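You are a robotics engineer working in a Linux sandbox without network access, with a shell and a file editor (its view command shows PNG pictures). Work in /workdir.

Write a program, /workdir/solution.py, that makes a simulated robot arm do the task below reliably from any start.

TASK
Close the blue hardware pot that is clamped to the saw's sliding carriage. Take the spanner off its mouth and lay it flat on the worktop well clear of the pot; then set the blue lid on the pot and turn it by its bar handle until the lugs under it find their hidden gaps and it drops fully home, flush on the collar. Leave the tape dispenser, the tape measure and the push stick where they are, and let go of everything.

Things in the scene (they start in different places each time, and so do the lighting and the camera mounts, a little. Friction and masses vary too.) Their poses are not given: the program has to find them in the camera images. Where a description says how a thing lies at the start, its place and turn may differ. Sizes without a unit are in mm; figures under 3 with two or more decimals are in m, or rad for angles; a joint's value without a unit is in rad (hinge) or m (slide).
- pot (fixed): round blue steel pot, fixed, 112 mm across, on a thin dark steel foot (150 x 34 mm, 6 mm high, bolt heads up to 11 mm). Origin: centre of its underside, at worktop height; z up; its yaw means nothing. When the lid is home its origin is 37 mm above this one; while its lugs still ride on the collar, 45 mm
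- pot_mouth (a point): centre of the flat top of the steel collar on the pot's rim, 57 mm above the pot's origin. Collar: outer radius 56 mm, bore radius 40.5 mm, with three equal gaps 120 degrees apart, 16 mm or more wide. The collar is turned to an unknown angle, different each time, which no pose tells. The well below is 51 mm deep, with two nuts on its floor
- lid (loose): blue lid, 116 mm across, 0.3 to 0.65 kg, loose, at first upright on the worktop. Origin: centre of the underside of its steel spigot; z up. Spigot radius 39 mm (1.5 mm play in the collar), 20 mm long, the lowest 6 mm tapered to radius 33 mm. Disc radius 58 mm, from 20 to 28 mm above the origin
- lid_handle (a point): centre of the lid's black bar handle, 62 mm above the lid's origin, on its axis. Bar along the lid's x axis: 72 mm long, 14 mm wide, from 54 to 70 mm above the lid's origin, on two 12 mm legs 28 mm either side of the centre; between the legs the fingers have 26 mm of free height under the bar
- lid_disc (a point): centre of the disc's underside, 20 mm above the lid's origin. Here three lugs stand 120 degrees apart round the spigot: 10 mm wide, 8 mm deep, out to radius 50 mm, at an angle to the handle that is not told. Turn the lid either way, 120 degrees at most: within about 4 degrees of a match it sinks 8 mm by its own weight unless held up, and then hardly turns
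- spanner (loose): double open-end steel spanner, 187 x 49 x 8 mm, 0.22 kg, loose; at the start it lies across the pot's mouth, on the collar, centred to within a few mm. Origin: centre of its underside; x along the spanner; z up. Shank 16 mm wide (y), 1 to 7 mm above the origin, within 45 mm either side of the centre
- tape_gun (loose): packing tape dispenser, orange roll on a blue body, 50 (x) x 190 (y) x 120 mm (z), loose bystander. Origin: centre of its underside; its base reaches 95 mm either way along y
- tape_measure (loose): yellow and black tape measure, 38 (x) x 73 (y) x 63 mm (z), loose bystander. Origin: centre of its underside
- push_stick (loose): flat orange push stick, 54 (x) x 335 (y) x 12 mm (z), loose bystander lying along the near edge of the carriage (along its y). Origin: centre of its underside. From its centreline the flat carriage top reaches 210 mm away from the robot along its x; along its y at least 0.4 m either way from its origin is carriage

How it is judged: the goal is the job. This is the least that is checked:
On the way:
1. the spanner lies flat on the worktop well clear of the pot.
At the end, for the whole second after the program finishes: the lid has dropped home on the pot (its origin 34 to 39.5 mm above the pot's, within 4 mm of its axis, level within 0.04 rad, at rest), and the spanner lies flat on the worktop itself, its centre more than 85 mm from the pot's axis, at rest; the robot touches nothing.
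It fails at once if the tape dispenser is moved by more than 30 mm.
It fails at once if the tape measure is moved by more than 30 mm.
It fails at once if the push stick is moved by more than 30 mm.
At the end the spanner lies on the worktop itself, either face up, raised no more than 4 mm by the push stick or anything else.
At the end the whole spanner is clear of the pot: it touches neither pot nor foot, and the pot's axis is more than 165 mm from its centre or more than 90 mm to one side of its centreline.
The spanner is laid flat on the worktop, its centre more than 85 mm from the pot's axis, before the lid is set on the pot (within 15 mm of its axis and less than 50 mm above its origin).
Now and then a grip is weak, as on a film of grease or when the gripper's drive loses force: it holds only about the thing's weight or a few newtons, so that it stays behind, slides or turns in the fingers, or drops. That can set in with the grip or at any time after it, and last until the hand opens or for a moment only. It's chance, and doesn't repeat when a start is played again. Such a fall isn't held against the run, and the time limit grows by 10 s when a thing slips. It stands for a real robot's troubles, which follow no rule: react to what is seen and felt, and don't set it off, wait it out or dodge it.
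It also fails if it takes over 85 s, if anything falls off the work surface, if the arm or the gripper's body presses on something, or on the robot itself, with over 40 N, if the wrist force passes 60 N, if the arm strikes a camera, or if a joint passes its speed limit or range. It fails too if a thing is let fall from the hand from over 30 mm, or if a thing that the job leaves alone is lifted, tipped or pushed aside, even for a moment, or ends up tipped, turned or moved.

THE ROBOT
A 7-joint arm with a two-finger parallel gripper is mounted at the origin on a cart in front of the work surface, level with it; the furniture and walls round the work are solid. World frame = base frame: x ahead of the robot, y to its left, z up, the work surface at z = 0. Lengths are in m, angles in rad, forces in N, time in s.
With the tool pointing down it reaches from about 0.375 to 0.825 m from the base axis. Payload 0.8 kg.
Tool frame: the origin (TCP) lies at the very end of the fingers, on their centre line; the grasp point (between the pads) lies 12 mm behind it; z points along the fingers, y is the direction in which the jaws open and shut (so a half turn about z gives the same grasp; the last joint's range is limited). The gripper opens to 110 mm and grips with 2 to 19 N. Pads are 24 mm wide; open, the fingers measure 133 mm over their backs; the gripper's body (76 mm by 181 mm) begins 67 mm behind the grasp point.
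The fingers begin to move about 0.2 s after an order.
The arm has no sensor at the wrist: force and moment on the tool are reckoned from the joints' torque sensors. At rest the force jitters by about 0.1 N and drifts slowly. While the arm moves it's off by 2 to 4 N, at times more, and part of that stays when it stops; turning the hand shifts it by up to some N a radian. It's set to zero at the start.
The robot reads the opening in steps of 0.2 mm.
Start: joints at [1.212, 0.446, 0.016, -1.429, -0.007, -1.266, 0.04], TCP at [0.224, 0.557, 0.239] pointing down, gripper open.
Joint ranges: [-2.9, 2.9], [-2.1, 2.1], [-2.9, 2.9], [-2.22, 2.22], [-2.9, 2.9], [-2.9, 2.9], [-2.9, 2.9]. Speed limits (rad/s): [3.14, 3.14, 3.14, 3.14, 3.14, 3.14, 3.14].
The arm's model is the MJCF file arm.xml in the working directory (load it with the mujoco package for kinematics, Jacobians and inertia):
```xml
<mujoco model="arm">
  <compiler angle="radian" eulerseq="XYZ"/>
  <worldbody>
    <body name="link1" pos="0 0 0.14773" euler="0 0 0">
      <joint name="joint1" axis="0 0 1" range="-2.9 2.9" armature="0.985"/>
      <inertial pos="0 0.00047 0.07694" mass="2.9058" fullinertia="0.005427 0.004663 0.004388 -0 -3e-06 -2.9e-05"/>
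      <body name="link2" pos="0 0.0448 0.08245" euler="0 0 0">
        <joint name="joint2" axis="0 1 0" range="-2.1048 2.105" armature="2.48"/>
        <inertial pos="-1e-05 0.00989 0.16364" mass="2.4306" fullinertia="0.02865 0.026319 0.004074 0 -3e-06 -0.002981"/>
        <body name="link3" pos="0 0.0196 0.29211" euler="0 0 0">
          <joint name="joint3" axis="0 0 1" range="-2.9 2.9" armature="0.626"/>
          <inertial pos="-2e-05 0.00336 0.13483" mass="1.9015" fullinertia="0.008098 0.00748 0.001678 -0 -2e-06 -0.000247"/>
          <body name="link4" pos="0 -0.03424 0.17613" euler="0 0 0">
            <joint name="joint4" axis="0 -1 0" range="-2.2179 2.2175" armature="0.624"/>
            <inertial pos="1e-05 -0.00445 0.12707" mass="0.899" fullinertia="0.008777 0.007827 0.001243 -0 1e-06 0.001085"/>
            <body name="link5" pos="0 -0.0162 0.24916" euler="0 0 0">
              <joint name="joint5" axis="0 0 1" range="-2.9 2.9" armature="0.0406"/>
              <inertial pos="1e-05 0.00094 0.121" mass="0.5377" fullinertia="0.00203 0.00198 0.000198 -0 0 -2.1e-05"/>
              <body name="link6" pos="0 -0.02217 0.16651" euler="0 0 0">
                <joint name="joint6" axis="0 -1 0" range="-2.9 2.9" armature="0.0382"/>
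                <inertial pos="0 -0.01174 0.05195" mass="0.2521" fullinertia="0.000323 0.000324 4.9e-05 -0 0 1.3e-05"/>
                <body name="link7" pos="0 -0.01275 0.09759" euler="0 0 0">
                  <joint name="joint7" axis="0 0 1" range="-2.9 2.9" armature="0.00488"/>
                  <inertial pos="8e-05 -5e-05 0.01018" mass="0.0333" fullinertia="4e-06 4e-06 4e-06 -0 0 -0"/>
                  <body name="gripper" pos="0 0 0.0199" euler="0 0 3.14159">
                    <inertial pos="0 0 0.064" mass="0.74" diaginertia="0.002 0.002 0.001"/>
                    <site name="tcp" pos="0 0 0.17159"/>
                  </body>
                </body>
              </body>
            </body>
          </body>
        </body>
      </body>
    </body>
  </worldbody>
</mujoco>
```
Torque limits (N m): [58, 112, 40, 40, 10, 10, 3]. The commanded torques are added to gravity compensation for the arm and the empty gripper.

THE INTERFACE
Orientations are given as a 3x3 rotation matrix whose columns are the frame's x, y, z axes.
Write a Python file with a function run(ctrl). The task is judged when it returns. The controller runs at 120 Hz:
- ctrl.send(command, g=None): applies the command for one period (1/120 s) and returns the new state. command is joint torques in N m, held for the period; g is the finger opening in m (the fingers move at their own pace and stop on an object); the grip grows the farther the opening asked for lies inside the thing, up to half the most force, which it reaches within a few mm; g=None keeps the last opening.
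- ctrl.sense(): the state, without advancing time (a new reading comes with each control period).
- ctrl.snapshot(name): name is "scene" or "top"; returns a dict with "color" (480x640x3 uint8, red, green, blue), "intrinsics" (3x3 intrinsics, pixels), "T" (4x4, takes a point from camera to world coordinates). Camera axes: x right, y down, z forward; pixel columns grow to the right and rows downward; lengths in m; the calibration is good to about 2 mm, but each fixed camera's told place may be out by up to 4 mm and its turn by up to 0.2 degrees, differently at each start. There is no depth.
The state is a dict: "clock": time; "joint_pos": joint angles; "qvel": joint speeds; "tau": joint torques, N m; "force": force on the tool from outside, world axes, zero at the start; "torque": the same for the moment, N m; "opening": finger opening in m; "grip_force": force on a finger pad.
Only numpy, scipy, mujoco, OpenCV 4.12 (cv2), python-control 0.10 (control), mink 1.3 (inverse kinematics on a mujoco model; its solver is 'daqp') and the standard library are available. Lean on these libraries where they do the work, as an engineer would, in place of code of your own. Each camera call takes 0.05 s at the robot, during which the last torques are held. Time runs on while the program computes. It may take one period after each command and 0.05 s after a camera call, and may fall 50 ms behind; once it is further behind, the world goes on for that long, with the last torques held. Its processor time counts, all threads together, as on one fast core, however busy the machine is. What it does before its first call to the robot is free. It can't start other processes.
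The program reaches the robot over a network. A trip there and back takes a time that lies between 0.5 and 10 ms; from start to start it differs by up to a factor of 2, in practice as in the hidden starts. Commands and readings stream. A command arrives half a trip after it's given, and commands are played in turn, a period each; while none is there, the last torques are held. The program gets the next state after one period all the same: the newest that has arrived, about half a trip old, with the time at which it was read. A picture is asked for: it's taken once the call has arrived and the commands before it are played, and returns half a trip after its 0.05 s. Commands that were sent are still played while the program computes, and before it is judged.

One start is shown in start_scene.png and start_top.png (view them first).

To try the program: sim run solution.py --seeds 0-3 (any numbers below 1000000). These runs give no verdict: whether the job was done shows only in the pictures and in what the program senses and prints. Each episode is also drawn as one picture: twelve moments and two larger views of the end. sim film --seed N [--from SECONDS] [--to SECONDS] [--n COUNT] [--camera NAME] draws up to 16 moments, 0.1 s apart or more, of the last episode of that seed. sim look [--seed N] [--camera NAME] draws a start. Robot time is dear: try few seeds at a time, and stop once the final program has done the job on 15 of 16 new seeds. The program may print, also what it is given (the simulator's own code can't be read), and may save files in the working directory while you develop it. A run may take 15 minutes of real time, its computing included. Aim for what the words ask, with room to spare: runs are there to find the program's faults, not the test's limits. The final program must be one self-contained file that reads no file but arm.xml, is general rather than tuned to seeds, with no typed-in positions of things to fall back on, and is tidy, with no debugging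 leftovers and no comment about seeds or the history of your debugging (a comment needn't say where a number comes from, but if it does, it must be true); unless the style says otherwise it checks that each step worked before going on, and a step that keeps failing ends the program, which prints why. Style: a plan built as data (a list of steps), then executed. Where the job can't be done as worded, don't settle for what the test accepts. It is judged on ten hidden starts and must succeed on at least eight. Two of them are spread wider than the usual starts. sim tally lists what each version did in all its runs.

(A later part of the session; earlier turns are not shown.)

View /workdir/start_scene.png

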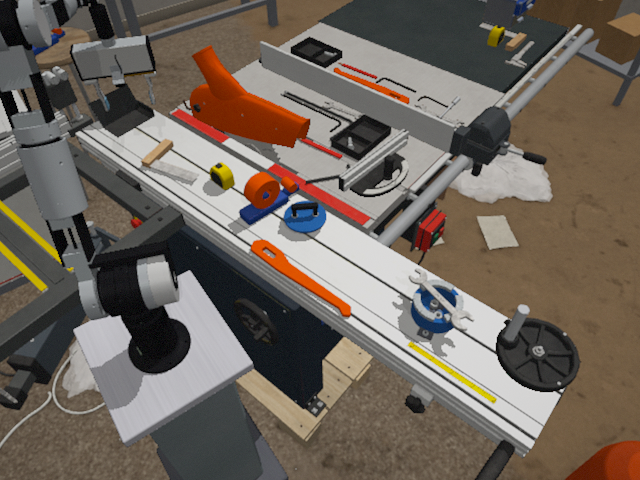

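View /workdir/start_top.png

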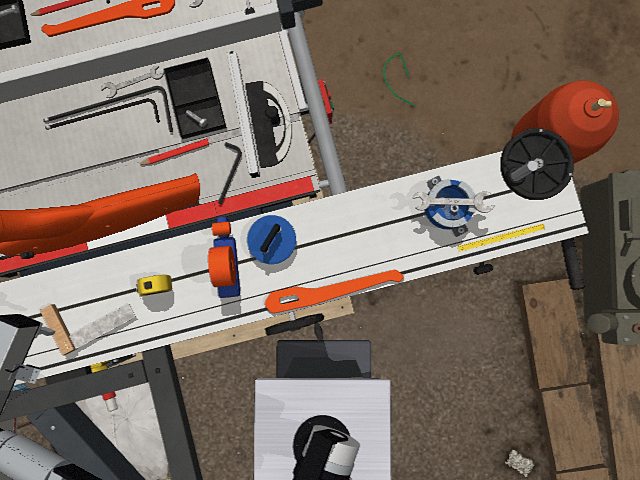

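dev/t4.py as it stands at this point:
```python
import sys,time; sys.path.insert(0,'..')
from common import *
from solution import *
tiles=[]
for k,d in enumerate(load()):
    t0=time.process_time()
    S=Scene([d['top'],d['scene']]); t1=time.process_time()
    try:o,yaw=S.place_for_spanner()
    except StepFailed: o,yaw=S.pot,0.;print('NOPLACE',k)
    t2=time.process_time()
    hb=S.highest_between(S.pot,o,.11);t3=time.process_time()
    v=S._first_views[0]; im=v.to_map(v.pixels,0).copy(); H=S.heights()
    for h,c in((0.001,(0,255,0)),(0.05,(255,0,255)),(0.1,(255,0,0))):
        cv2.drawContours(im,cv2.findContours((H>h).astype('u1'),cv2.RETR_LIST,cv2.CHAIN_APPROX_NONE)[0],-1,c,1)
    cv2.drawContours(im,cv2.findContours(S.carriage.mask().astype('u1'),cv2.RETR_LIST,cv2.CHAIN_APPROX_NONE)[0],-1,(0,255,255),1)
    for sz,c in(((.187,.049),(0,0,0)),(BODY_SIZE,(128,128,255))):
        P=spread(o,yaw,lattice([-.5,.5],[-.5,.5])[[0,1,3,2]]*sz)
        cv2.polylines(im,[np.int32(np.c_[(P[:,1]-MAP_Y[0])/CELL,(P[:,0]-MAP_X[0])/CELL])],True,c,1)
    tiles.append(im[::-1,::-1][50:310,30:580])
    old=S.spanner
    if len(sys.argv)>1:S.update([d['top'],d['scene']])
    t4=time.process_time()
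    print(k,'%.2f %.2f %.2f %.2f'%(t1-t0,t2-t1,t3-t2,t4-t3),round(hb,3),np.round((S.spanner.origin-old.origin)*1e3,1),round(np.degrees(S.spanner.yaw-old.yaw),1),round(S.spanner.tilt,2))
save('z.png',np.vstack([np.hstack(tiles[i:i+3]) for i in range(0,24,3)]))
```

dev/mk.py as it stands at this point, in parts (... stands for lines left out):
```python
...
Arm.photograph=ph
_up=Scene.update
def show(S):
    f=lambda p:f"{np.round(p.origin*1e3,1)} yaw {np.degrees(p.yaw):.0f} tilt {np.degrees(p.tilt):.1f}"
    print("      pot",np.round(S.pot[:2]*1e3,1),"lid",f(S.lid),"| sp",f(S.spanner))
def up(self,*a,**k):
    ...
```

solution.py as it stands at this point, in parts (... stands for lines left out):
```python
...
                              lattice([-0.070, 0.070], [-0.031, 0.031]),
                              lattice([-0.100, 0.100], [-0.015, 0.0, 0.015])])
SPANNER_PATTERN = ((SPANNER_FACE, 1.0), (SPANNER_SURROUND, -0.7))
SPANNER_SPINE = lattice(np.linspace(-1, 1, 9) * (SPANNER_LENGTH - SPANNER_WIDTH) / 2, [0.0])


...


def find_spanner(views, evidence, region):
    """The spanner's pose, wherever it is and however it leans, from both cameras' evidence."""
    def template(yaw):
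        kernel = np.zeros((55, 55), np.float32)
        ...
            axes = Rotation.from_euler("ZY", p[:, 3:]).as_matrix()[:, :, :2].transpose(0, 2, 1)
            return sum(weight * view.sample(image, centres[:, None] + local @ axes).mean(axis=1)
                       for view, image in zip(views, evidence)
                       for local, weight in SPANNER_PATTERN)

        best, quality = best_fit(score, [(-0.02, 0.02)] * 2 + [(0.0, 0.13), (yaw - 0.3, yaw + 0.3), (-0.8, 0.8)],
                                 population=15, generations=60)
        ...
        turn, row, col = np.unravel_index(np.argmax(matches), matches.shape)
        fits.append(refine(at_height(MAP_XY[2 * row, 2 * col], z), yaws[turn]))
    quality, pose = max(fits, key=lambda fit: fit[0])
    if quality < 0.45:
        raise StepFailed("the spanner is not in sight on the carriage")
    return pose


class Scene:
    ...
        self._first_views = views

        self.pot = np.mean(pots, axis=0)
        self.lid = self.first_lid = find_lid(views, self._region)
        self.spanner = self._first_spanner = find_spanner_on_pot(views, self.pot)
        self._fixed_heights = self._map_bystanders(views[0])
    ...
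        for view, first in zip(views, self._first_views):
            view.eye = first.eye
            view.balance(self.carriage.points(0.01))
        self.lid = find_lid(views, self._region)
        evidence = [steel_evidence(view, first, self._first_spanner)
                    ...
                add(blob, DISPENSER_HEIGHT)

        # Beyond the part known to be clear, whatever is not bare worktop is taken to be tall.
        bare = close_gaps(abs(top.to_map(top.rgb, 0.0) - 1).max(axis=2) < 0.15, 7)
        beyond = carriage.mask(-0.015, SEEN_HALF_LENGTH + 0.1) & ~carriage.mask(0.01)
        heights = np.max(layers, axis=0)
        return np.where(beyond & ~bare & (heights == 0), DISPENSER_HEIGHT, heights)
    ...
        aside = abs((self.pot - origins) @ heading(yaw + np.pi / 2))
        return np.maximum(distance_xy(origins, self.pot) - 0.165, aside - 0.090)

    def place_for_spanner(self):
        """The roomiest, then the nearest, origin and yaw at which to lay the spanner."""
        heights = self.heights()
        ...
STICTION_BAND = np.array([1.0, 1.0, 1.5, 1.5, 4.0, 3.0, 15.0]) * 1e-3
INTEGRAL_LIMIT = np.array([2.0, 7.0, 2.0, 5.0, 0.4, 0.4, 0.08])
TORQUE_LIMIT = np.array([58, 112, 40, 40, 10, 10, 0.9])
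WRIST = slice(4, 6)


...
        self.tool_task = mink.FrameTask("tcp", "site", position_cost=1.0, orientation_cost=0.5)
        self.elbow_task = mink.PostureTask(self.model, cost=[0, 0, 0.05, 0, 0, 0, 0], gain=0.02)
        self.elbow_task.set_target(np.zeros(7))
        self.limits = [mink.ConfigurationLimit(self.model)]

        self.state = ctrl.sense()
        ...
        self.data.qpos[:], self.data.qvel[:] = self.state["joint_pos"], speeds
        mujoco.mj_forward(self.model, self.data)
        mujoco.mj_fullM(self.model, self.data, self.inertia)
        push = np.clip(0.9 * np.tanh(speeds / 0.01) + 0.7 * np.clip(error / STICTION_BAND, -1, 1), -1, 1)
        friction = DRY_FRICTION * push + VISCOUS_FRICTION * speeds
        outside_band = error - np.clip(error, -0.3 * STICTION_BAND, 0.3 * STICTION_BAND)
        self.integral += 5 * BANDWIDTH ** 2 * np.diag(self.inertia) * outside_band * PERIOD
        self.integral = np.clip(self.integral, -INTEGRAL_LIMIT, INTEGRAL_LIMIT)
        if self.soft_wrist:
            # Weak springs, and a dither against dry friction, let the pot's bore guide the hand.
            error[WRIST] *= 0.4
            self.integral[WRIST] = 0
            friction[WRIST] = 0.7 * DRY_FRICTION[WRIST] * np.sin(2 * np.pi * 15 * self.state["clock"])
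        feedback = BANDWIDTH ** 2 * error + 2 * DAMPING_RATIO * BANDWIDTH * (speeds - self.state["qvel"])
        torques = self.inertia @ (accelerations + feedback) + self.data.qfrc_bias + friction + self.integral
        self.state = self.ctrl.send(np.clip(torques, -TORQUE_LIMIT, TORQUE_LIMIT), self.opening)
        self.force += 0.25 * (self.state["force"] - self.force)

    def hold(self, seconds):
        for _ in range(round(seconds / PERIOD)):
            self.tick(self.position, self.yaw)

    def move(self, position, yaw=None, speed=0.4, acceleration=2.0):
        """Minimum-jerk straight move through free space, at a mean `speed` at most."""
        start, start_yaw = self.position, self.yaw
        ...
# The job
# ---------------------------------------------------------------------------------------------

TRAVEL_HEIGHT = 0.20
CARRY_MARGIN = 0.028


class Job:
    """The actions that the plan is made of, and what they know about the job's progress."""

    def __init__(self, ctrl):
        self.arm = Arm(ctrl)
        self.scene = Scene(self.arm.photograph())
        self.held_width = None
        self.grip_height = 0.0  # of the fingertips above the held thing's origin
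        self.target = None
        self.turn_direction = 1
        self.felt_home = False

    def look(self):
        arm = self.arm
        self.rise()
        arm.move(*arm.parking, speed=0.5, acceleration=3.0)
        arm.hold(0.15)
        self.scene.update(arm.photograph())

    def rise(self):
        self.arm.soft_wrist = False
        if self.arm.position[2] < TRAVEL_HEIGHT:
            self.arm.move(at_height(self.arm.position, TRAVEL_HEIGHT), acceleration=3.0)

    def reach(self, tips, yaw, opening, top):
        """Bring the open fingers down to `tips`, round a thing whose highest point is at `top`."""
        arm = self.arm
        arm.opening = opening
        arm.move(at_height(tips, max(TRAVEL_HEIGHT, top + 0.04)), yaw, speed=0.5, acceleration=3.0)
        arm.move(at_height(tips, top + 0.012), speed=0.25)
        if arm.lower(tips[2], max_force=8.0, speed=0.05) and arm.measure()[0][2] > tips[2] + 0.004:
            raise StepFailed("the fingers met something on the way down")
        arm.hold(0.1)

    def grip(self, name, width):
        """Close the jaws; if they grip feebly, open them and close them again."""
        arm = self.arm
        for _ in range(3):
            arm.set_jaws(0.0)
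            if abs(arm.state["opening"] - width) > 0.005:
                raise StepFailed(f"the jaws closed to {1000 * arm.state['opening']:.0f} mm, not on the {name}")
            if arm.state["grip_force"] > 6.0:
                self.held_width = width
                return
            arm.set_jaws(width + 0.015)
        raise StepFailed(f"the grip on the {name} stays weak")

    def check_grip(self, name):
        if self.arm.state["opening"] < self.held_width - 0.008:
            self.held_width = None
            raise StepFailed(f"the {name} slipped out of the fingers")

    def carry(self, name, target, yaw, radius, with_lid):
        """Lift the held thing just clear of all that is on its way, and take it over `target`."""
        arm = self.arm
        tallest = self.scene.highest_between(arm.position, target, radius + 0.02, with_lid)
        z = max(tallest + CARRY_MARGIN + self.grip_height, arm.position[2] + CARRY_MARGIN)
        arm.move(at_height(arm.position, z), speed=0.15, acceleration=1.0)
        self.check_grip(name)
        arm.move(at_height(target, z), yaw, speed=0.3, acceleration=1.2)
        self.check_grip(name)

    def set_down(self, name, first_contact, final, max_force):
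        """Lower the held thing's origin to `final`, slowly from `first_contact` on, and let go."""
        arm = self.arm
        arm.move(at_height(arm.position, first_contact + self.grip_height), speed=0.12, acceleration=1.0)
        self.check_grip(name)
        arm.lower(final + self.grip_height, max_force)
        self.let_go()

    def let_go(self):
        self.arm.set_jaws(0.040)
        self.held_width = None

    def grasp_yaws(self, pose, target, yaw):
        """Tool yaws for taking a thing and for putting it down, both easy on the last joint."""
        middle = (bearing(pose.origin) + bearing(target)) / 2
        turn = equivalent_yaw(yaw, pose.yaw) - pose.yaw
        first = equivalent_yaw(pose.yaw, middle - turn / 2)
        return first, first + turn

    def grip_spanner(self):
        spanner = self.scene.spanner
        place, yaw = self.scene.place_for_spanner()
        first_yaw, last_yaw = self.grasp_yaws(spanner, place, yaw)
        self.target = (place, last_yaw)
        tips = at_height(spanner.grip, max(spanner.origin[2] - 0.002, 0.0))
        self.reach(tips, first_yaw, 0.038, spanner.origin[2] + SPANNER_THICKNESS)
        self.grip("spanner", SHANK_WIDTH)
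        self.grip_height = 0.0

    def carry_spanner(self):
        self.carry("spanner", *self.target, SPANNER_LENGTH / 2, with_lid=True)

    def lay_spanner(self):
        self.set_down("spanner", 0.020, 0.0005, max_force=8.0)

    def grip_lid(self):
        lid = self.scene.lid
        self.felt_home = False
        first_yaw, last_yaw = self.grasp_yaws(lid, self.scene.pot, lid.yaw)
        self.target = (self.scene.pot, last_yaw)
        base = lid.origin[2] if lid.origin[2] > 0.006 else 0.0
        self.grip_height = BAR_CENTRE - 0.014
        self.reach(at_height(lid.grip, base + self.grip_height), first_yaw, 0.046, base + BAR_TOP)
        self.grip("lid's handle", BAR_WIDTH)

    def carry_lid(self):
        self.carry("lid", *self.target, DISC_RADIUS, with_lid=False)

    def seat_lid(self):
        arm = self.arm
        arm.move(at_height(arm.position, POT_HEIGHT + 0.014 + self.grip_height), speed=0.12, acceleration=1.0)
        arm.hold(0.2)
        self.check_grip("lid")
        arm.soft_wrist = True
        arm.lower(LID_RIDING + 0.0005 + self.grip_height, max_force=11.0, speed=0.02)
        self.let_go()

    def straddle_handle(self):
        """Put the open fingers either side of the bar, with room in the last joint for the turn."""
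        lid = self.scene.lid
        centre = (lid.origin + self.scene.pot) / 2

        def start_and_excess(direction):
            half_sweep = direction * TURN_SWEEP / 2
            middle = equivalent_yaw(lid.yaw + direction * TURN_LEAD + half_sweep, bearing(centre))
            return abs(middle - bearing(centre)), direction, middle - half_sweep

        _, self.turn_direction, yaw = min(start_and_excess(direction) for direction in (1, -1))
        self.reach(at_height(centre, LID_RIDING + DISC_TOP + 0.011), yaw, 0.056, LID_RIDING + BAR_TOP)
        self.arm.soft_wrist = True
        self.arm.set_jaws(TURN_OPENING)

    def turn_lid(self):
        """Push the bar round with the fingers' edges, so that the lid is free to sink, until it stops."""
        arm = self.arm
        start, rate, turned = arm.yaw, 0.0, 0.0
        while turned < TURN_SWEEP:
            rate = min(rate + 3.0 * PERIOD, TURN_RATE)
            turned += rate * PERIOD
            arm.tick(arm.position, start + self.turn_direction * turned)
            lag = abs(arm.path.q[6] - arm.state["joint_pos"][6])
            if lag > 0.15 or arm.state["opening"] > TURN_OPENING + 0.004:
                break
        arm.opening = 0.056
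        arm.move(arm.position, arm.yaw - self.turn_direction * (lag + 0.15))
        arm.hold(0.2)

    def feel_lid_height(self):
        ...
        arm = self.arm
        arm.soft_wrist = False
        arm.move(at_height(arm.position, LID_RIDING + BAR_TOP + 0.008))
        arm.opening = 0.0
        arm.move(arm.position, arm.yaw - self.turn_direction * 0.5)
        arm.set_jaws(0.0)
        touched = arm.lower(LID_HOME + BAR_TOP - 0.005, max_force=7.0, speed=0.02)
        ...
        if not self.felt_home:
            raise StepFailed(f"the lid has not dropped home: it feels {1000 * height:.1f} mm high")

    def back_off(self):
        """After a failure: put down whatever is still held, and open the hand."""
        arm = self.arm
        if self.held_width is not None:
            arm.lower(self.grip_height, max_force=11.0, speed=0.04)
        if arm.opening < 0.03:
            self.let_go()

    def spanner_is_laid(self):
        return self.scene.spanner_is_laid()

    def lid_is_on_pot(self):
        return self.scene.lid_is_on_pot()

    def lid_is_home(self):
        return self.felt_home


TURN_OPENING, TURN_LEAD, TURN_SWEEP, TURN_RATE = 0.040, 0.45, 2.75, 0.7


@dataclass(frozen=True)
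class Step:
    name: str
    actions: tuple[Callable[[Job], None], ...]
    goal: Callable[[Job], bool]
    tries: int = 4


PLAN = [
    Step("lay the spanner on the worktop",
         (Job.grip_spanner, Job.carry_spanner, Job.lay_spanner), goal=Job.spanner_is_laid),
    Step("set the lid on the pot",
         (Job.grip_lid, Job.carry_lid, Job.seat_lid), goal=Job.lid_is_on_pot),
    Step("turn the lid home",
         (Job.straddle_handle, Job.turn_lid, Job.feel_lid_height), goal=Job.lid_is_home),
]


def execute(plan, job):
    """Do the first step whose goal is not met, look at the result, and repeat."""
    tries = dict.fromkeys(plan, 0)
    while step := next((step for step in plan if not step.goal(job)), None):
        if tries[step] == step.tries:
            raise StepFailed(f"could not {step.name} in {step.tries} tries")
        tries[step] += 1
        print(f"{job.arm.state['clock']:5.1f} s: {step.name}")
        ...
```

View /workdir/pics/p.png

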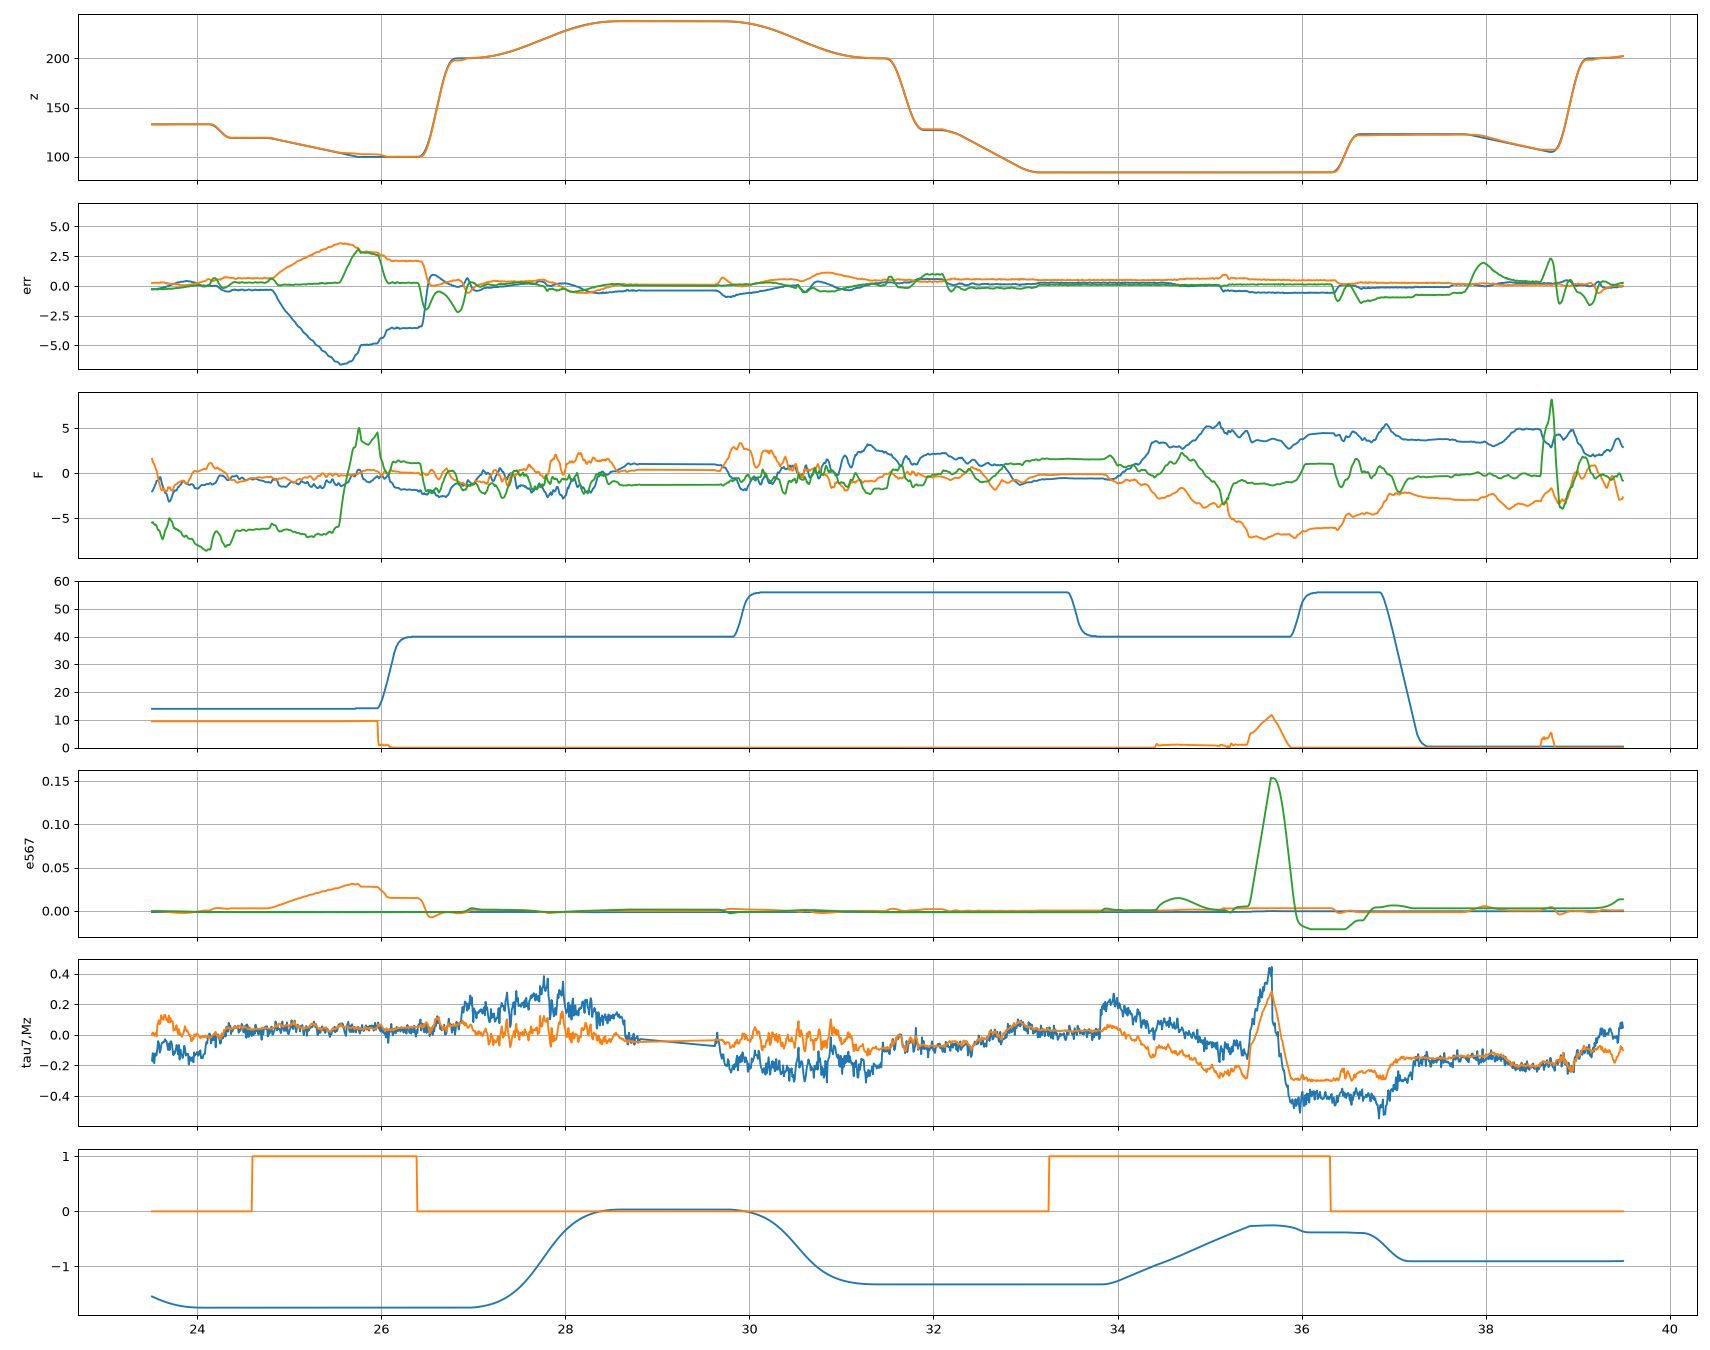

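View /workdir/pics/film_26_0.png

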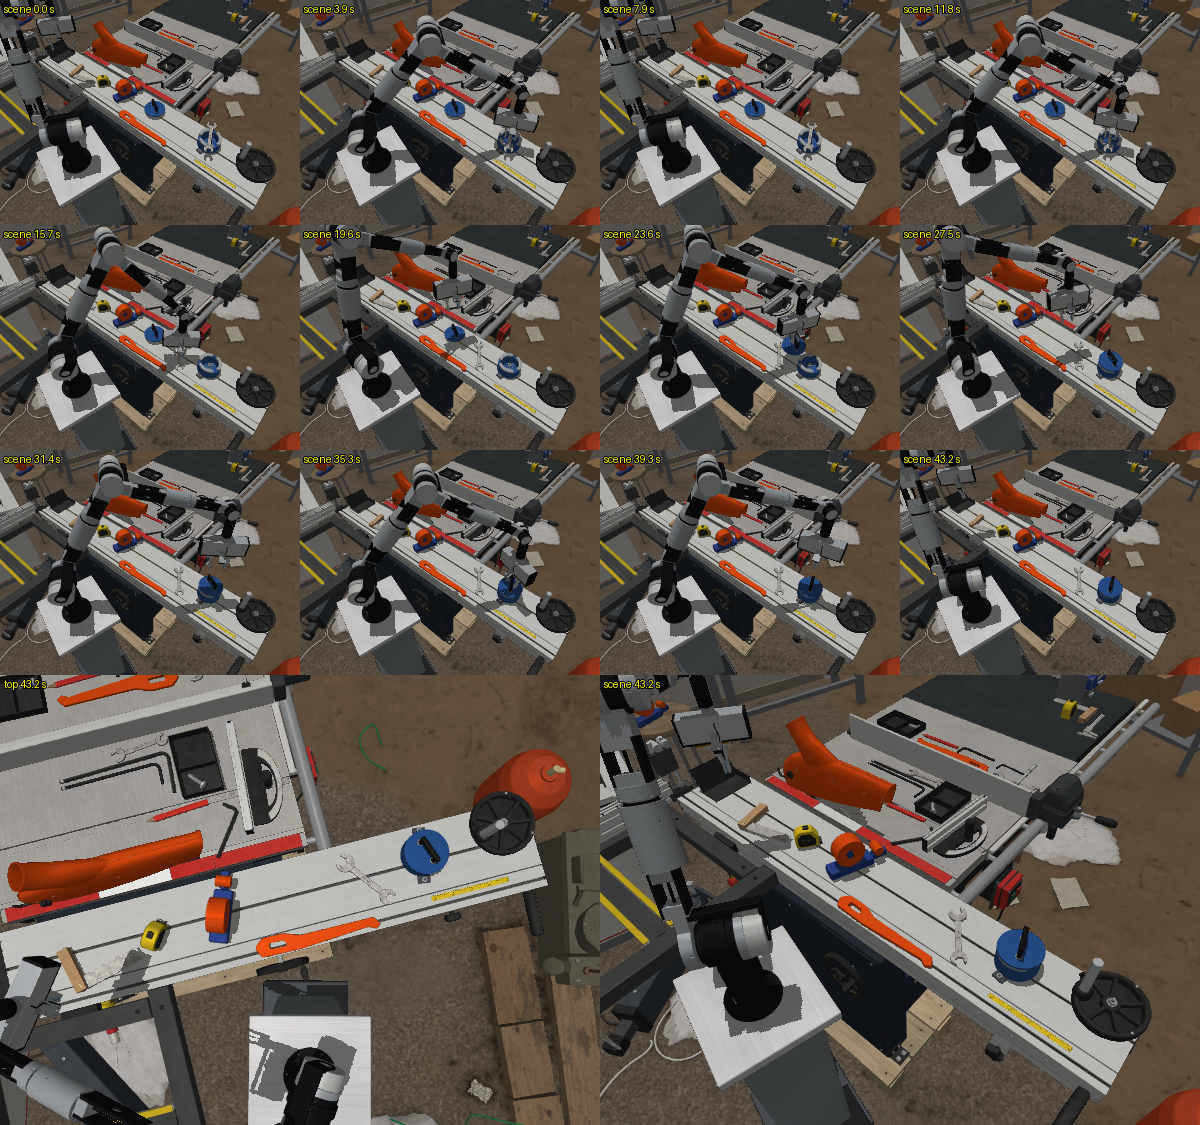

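```bash
cd /workdir; cat > dev/ed.py <<'E'
class Ed:
    def __init__(s): s.s=open('/workdir/solution.py').read()
    def rep(s,a,b):
        assert s.s.count(a)==1,(s.s.count(a),a)
        s.s=s.s.replace(a,b)
    def between(s,a,b,new):
        i=s.s.index(a);j=s.s.index(b,i) if b else len(s.s);s.s=s.s[:i]+new+s.s[j:]
    def save(s): open('/workdir/solution.py','w').write(s.s)
E
cd dev; python - <<'E'
from ed import Ed
e=Ed()
e.between("        push = np.clip(","        feedback = ",'''        outside_band = error - np.clip(error, -0.3 * STICTION_BAND, 0.3 * STICTION_BAND)
        self.integral += 5 * BANDWIDTH ** 2 * np.diag(self.inertia) * outside_band * PERIOD
        self.integral = np.clip(self.integral, -INTEGRAL_LIMIT, INTEGRAL_LIMIT)
        unstick = np.clip(error / STICTION_BAND, -1, 1)
        if self.soft_wrist:
            # Weaker springs, and a dither against dry friction, let the pot's bore guide the hand.
            error[WRIST] *= 0.6
            self.integral[WRIST] = 0
            unstick[WRIST] = np.sin(2 * np.pi * 15 * self.state["clock"])
        push = np.clip(0.9 * np.tanh(speeds / 0.01) + 0.7 * unstick, -1.6, 1.6)
        friction = DRY_FRICTION * np.where(self.soft_wrist & WRIST, push, np.clip(push, -1, 1)) + VISCOUS_FRICTION * speeds
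''')
e.rep("WRIST = slice(4, 6)","WRIST = np.isin(np.arange(7), (4, 5))")
e.rep("mink.ConfigurationLimit(self.model)","mink.ConfigurationLimit(self.model, min_distance_from_limits=0.04)")
e.s=e.s.replace("speed=0.5, acceleration=3.0","speed=0.45, acceleration=3.0")
e.between("        middle = (bearing(pose","    def grip_spanner",'''        here, there = bearing(pose.origin), bearing(target)
        turn = equivalent_yaw(yaw, pose.yaw + there - here) - pose.yaw
        first = equivalent_yaw(pose.yaw, (here + there - turn) / 2)
        return first, first + turn

''')
e.rep('''        arm.opening = 0.0
        arm.move(arm.position, arm.yaw - self.turn_direction * 0.5)
''','')

# spanner search: prior against tilt; may be missing
e.rep("for local, weight in SPANNER_PATTERN)\n","for local, weight in SPANNER_PATTERN) - 0.15 * abs(p[:, 4])\n")
e.rep('''    if quality < 0.45:
        raise StepFailed("the spanner is not in sight on the carriage")
    return pose
''','''    print("spanner quality", quality)
    return pose if quality > 0.45 else None
''')
e.rep('''from both cameras' evidence."""''','''or None if it is not to be seen."""''')
e.rep('''        bare = close_gaps(abs(top.to_map(top.rgb, 0.0) - 1).max(axis=2) < 0.15, 7)
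''','''        grey = top.to_map(top.bright, 0.0)
        smooth = cv2.morphologyEx(cv2.blur(grey, (2, 2)), cv2.MORPH_GRADIENT, np.ones((3, 3), np.uint8)) < 0.06
        bare = close_gaps((grey > 0.6) & smooth, 9)
''')
e.between("    def place_for_spanner","# ----",'''    def hand_room(self, origins, yaw, tips_z):
        """Gap between the gripper's body and the nearest tall thing, with the fingertips at each origin."""
        outline = lattice(np.linspace(-0.5, 0.5, 3) * BODY_SIZE[0], np.linspace(-0.5, 0.5, 7) * BODY_SIZE[1])
        room = room_map(self.heights() > tips_z + BODY_ABOVE_TCP - 0.006)
        return np.array([read_map(room, spread(origins, turn, outline)).min(axis=1) for turn in np.atleast_1d(yaw)])

    def free_spots(self, room, needed):
        """Points of the worktop within reach at which the map `room` is above `needed`."""
        spots = self.carriage.points(0.005, SEEN_HALF_LENGTH)
        radius = np.linalg.norm(spots, axis=1)
        spots = spots[(radius > REACH[0]) & (radius < REACH[1]) & (read_map(room, spots[None])[0] > needed)]
        if len(spots) == 0:
            raise StepFailed("there is no free place on the carriage")
        return spots

    def way_cost(self, start, spots):
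        """Long ways, and ways over something tall, count as so much less room."""
        ways = np.linspace(start, spots, 12, axis=1)
        over_tall = read_map(room_map(self._fixed_heights > BAR_TOP), ways).min(axis=1) < 0.03
        return 0.04 * distance_xy(spots, start) + 0.010 * over_tall

    def place_for_spanner(self):
        """Origin and yaw at which to lay the spanner: with room to spare, and not far to go."""
        blocked = (self.heights() > 0) | map_disc(self.pot, FOOT_RADIUS + 0.008)
        floor = room_map(blocked | ~self.carriage.mask(0.012, SEEN_HALF_LENGTH)) - SPANNER_WIDTH / 2
        spots = self.free_spots(floor, 0.015)
        yaws = self.carriage.yaw + np.linspace(0, np.pi, 24, endpoint=False)
        room = np.min([[read_map(floor, spread(spots, yaw, SPANNER_SPINE)).min(axis=1) for yaw in yaws],
                       [self.beyond_pot(spots, yaw) - 0.010 for yaw in yaws],
                       self.hand_room(spots, yaws, 0.0) - 0.010], axis=0)
        if room.max() < 0.005:
            raise StepFailed("there is no free place for the spanner on the carriage")
        merit = np.minimum(room, 0.035) - self.way_cost(self.spanner.origin, spots) - (room < min(0.012, room.max()))
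        turn, spot = np.unravel_index(np.argmax(merit), merit.shape)
        print("room", room[turn, spot])
        return spots[spot], yaws[turn]

    def place_for_lid(self):
        """A free spot nearby on which to stand the lid."""
        blocked = (self.heights(with_lid=False) > 0) | ~self.carriage.mask(0.025, SEEN_HALF_LENGTH)
        if self.spanner is not None:
            blocked |= map_stroke(*spread(self.spanner.origin, self.spanner.yaw, SPANNER_SPINE[[0, -1]]),
                                  SPANNER_WIDTH / 2)
        floor = room_map(blocked) - DISC_RADIUS
        spots = self.free_spots(floor, 0.0)
        return spots[np.argmax(np.minimum(read_map(floor, spots[None])[0], 0.03) - self.way_cost(self.lid.origin, spots))]

    def spanner_is_laid(self):
        """Low down and with nothing under it, the spanner can only be flat on the worktop."""
        pose = self.spanner
        if pose is None:
            return False
        face = spread(pose.origin[None], pose.yaw, SPANNER_OUTLINE)
        free = read_map(room_map(self.heights() > 0), face).min() > 0.002
        on_carriage = read_map(self.carriage.mask(0.015, SEEN_HALF_LENGTH).astype(np.float32), face).mean() > 0.6
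        return pose.origin[2] < 0.015 and free and on_carriage and self.beyond_pot(pose.origin, pose.yaw) > 0.006

    def lid_is_on_pot(self):
        pose = self.lid
        return distance_xy(pose.origin, self.pot) < 0.007 and pose.origin[2] < LID_RIDING + 0.006 and pose.tilt < 0.1


''')
e.rep("SPANNER_SPINE = ",'''SPANNER_OUTLINE = np.vstack([lattice(np.linspace(-0.04, 0.04, 5), [-0.008, 0.008]),
                             lattice([-0.068, 0.068], [-0.023, 0.023]),
                             lattice([-0.090, 0.090], [-0.013, 0.013])])
SPANNER_SPINE = ''')
e.rep("self.lid = self.first_lid = ","self.lid = ")

e.between("TRAVEL_HEIGHT = ","    def straddle_handle",'''TRAVEL_HEIGHT = 0.20
CARRY_MARGIN = 0.030
TURN_OPENING, STRADDLE_OPENING = 0.040, 0.056
TURN_LEAD, TURN_SWEEP, TURN_RATE = 0.45, 2.75, 0.7  # the sweep takes the lid a little over 120 degrees round


@dataclass
class Load:
    """A thing that is to be carried, and where it is to go."""
    name: str
    width: float  # between the pads
    below: float  # how far it reaches below the fingertips when level
    droop: float  # how much farther it may reach down because it is not level
    target: np.ndarray
    yaw: float  # of the tool at the target
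    carry_height: float  # of the fingertips


class Job:
    """The actions and goals that the plan is made of."""

    def __init__(self, ctrl):
        self.arm = Arm(ctrl)
        self.scene = Scene(self.arm.photograph())
        self.load = None
        self.turn_direction = 1
        self.spanner_seen_laid = self.lid_felt_home = False

    def look(self):
        arm = self.arm
        arm.soft_wrist = False
        if arm.position[2] < TRAVEL_HEIGHT:
            arm.move(at_height(arm.position, TRAVEL_HEIGHT), speed=0.3)
        arm.move(*arm.parking)
        arm.hold(0.15)
        self.scene.update(arm.photograph())

    def reach(self, tips, yaw, opening, top):
        """Bring the open fingers down to `tips`, past height `top`; return how far short they stop."""
        arm = self.arm
        arm.opening = opening
        arm.move(at_height(tips, max(TRAVEL_HEIGHT, top + 0.04)), yaw)
        arm.move(at_height(tips, top + 0.012), speed=0.25, acceleration=2.0)
        arm.lower(tips[2], max_force=7.0, speed=0.04)
        arm.hold(0.1)
        return arm.measure()[0][2] - tips[2]

    def grip(self, load):
        """Close the jaws; if they grip feebly, open them and close them again."""
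        arm = self.arm
        for _ in range(3):
            arm.set_jaws(0.0)
            if not -0.004 < arm.state["opening"] - load.width < 0.008:
                raise StepFailed(f"the jaws closed to {1000 * arm.state['opening']:.0f} mm, not on the {load.name}")
            if arm.state["grip_force"] > 6.0:
                self.load = load
                return
            arm.set_jaws(load.width + 0.015)
        raise StepFailed(f"the grip on the {load.name} stays weak")

    def check_grip(self):
        if self.arm.state["opening"] < self.load.width / 2:
            name, self.load = self.load.name, None
            raise StepFailed(f"the {name} slipped out of the fingers")

    def let_go(self):
        self.arm.set_jaws(0.036)
        self.load = None

    @staticmethod
    def grasp_yaws(pose, target, yaw):
        """Tool yaws for taking a thing and for putting it down, both easy on the last joint."""
        here, there = bearing(pose.origin), bearing(target)
        turn = equivalent_yaw(yaw, pose.yaw + there - here) - pose.yaw
        first = equivalent_yaw(pose.yaw, (here + there - turn) / 2)
        return first, first + turn

    def take_spanner(self):
        scene, pose = self.scene, self.scene.spanner
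        if pose is None:
            raise StepFailed("the spanner is not in sight on the carriage")
        on_collar = distance_xy(pose.origin, scene.pot) < 0.045 and abs(pose.origin[2] - POT_HEIGHT) < 0.014
        if on_collar and pose.tilt < 0.25:
            tips_z, droop = POT_HEIGHT - 0.002, 0.0
        else:
            tips_z, droop = max(pose.origin[2] - 0.010, 0.0), SPANNER_LENGTH / 2 * np.sin(pose.tilt)
        shifts = np.array([0.0, 0.012, -0.012, 0.024, -0.024])
        spots = at_height(pose.grip, tips_z) + shifts[:, None] * heading(pose.yaw)
        roomy = scene.hand_room(spots, pose.yaw, tips_z)[0] > 0.003
        if not roomy.any():
            raise StepFailed("the spanner lies where the gripper cannot get at it")
        place, yaw = scene.place_for_spanner()
        first_yaw, last_yaw = self.grasp_yaws(pose, place, yaw)
        place = place + (spots[roomy][0] - spots[0]) @ heading(first_yaw) * heading(last_yaw)
        tallest = max(scene.highest_between(pose.origin, place, SPANNER_LENGTH / 2 + 0.02), pose.origin[2])
        self.reach(spots[roomy][0], first_yaw, 0.038, tips_z + 0.012 + droop / 2)
        self.grip(Load("spanner", SHANK_WIDTH, 0.0, droop, place, last_yaw, tallest + droop + CARRY_MARGIN))

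    def take_lid(self, target):
        """Grip the lid's bar, to put the lid down at `target` turned as it is now."""
        scene, pose = self.scene, self.scene.lid
        self.lid_felt_home = False
        below = BAR_CENTRE - 0.014
        standing = pose.origin[2] < 0.006 and self.lid_is_level()
        tips = at_height(pose.origin, below) if standing else pose.grip - 0.012 * UP
        droop = 0.0 if standing else DISC_RADIUS / 2 * np.sin(pose.tilt)
        first_yaw, last_yaw = self.grasp_yaws(pose, target, pose.yaw)
        tallest = max(scene.highest_between(pose.origin, target, DISC_RADIUS + 0.02, with_lid=False), pose.origin[2])
        if self.reach(tips, first_yaw, 0.046, tips[2] + 0.022 + droop) > 0.010:
            raise StepFailed("the fingers met something above the lid's handle")
        self.grip(Load("lid", BAR_WIDTH, below, droop, target, last_yaw, tallest + below + droop + CARRY_MARGIN))

    def take_lid_for_worktop(self):
        self.take_lid(self.scene.place_for_lid())

    def take_lid_for_pot(self):
        self.take_lid(self.scene.pot)

    def carry(self):
        """Lift the load just clear of all that is on its way, and take it over its target."""
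        arm, load = self.arm, self.load
        arm.move(at_height(arm.position, load.carry_height), speed=0.15, acceleration=1.0)
        self.check_grip()
        arm.move(at_height(load.target, load.carry_height), load.yaw, speed=0.3, acceleration=1.2)
        self.check_grip()

    def approach(self, surface):
        """Bring the load down to a little above the given height."""
        arm, load = self.arm, self.load
        z = min(surface + load.below + load.droop + 0.018, arm.position[2])
        arm.move(at_height(arm.position, z), speed=0.12, acceleration=1.0)
        self.check_grip()

    def put_on_worktop(self):
        self.approach(0.0)
        self.arm.lower(self.load.below + 0.0005, max_force=10.0, speed=0.03)
        self.let_go()

    def put_on_pot(self):
        self.approach(POT_HEIGHT)
        self.arm.lower(POT_HEIGHT + self.load.below + 0.004, max_force=11.0, speed=0.03)
        self.arm.soft_wrist = True
        self.arm.lower(LID_RIDING + self.load.below + 0.0005, max_force=11.0, speed=0.02)
        self.let_go()

''')
e.rep('''        self.reach(at_height(centre, LID_RIDING + DISC_TOP + 0.011), yaw, 0.056, LID_RIDING + BAR_TOP)
''','''        tips = at_height(centre, LID_RIDING + DISC_TOP + 0.011)
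        if self.reach(tips, yaw, STRADDLE_OPENING, LID_RIDING + BAR_TOP) > 0.006:
            raise StepFailed("the fingers met something above the lid's handle")
''')
e.rep("arm.opening = 0.056","arm.opening = STRADDLE_OPENING")
e.s=e.s.replace("self.felt_home","self.lid_felt_home")
e.rep("speed=0.4, acceleration=2.0):","speed=0.45, acceleration=3.0):")
e.between("    def back_off","@dataclass(frozen",'''    def back_off(self):
        """After a failure: put down whatever is still held, and open the hand."""
        if self.load is not None:
            self.arm.lower(self.load.below, max_force=11.0, speed=0.04)
        if self.arm.opening < 0.03:
            self.let_go()

    def spanner_is_laid(self):
        return self.scene.spanner_is_laid()

    def spanner_was_laid(self):
        """Stays true once seen, for the lid may come to hide the spanner."""
        self.spanner_seen_laid |= bool(self.spanner_is_laid())
        return self.spanner_seen_laid

    def lid_is_level(self):
        return self.scene.lid.tilt < 0.07 or self.lid_is_on_pot()

    def lid_is_on_pot(self):
        return self.scene.lid_is_on_pot()

    def lid_is_home(self):
        return self.lid_felt_home


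''')
e.between("PLAN = [","def execute",'''PLAN = [
    Step("lay the spanner on the worktop",
         (Job.take_spanner, Job.carry, Job.put_on_worktop), goal=Job.spanner_was_laid),
    Step("stand the lid upright",
         (Job.take_lid_for_worktop, Job.carry, Job.put_on_worktop), goal=Job.lid_is_level),
    Step("set the lid on the pot",
         (Job.take_lid_for_pot, Job.carry, Job.put_on_pot), goal=Job.lid_is_on_pot),
    Step("turn the lid home",
         (Job.straddle_handle, Job.turn_lid, Job.feel_lid_height), goal=Job.lid_is_home),
    Step("lay the spanner down again after a knock",
         (Job.take_spanner, Job.carry, Job.put_on_worktop), goal=Job.spanner_is_laid),
]


''')
e.save()
s=open('mk.py').read().replace('''f=lambda p:f"{np.round(p.origin*1e3,1)} yaw {np.degrees(p.yaw):.0f} tilt {np.degrees(p.tilt):.1f}"''','''f=lambda p:p and f"{np.round(p.origin*1e3,1).tolist()} yaw {np.degrees(p.yaw):.0f} tilt {np.degrees(p.tilt):.1f}"''')
open('mk.py','w').write(s)
E
OMP_NUM_THREADS=1 python t4.py | paste - -
```

View /workdir/pics/z.png

```text
room 0.035389099370834544	0 1.21 0.08 0.00 0.01 0.057 [0. 0. 0.] 0.0 0.0
room 0.0274390559643507	1 0.84 0.06 0.00 0.01 0.057 [0. 0. 0.] 0.0 0.0
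room 0.03791167587041855	2 0.90 0.06 0.00 0.01 0.057 [0. 0. 0.] 0.0 0.0
room 0.0330994538962841	3 1.43 0.07 0.00 0.01 0.07 [0. 0. 0.] 0.0 0.0
room 0.037283755838871	4 1.24 0.06 0.00 0.01 0.07 [0. 0. 0.] 0.0 0.0
room 0.030558647587895393	5 1.26 0.07 0.00 0.01 0.057 [0. 0. 0.] 0.0 0.0
room 0.024030502885580063	6 1.02 0.06 0.00 0.01 0.057 [0. 0. 0.] 0.0 0.0
room 0.035364001989364624	7 0.61 0.06 0.00 0.01 0.07 [0. 0. 0.] 0.0 0.0
room 0.013125002384185791	8 0.59 0.06 0.00 0.01 0.12 [0. 0. 0.] 0.0 0.0
room 0.0362478643655777	9 0.93 0.09 0.00 0.01 0.12 [0. 0. 0.] 0.0 0.0
room 0.01543264091014862	10 1.01 0.07 0.00 0.01 0.071 [0. 0. 0.] 0.0 0.0
room 0.01760939136147499	11 1.34 0.06 0.00 0.01 0.07 [0. 0. 0.] 0.0 0.0
room 0.022482961416244507	12 1.71 0.09 0.00 0.01 0.057 [0. 0. 0.] 0.0 0.0
room 0.03734087944030762	13 1.54 0.06 0.00 0.01 0.057 [0. 0. 0.] 0.0 0.0
room 0.023375000804662704	14 1.66 0.06 0.00 0.01 0.07 [0. 0. 0.] 0.0 0.0
room 0.013372985646128654	15 1.54 0.07 0.00 0.01 0.12 [0. 0. 0.] 0.0 0.0
room 0.020312504842877388	16 1.42 0.07 0.00 0.01 0.12 [0. 0. 0.] 0.0 0.0
room 0.03486454486846924	17 1.15 0.10 0.00 0.01 0.07 [0. 0. 0.] 0.0 0.0
room 0.03702172264456749	18 1.09 0.11 0.00 0.01 0.12 [0. 0. 0.] 0.0 0.0
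room 0.018808122724294662	19 0.78 0.06 0.00 0.01 0.07 [0. 0. 0.] 0.0 0.0
room 0.02599741891026497	20 0.67 0.08 0.00 0.01 0.063 [0. 0. 0.] 0.0 0.0
room 0.014857047237455845	21 0.63 0.09 0.00 0.01 0.12 [0. 0. 0.] 0.0 0.0
room 0.02294877916574478	22 0.87 0.08 0.00 0.01 0.057 [0. 0. 0.] 0.0 0.0
room 0.013639776036143303	23 0.90 0.08 0.00 0.01 0.12 [0. 0. 0.] 0.0 0.0
```

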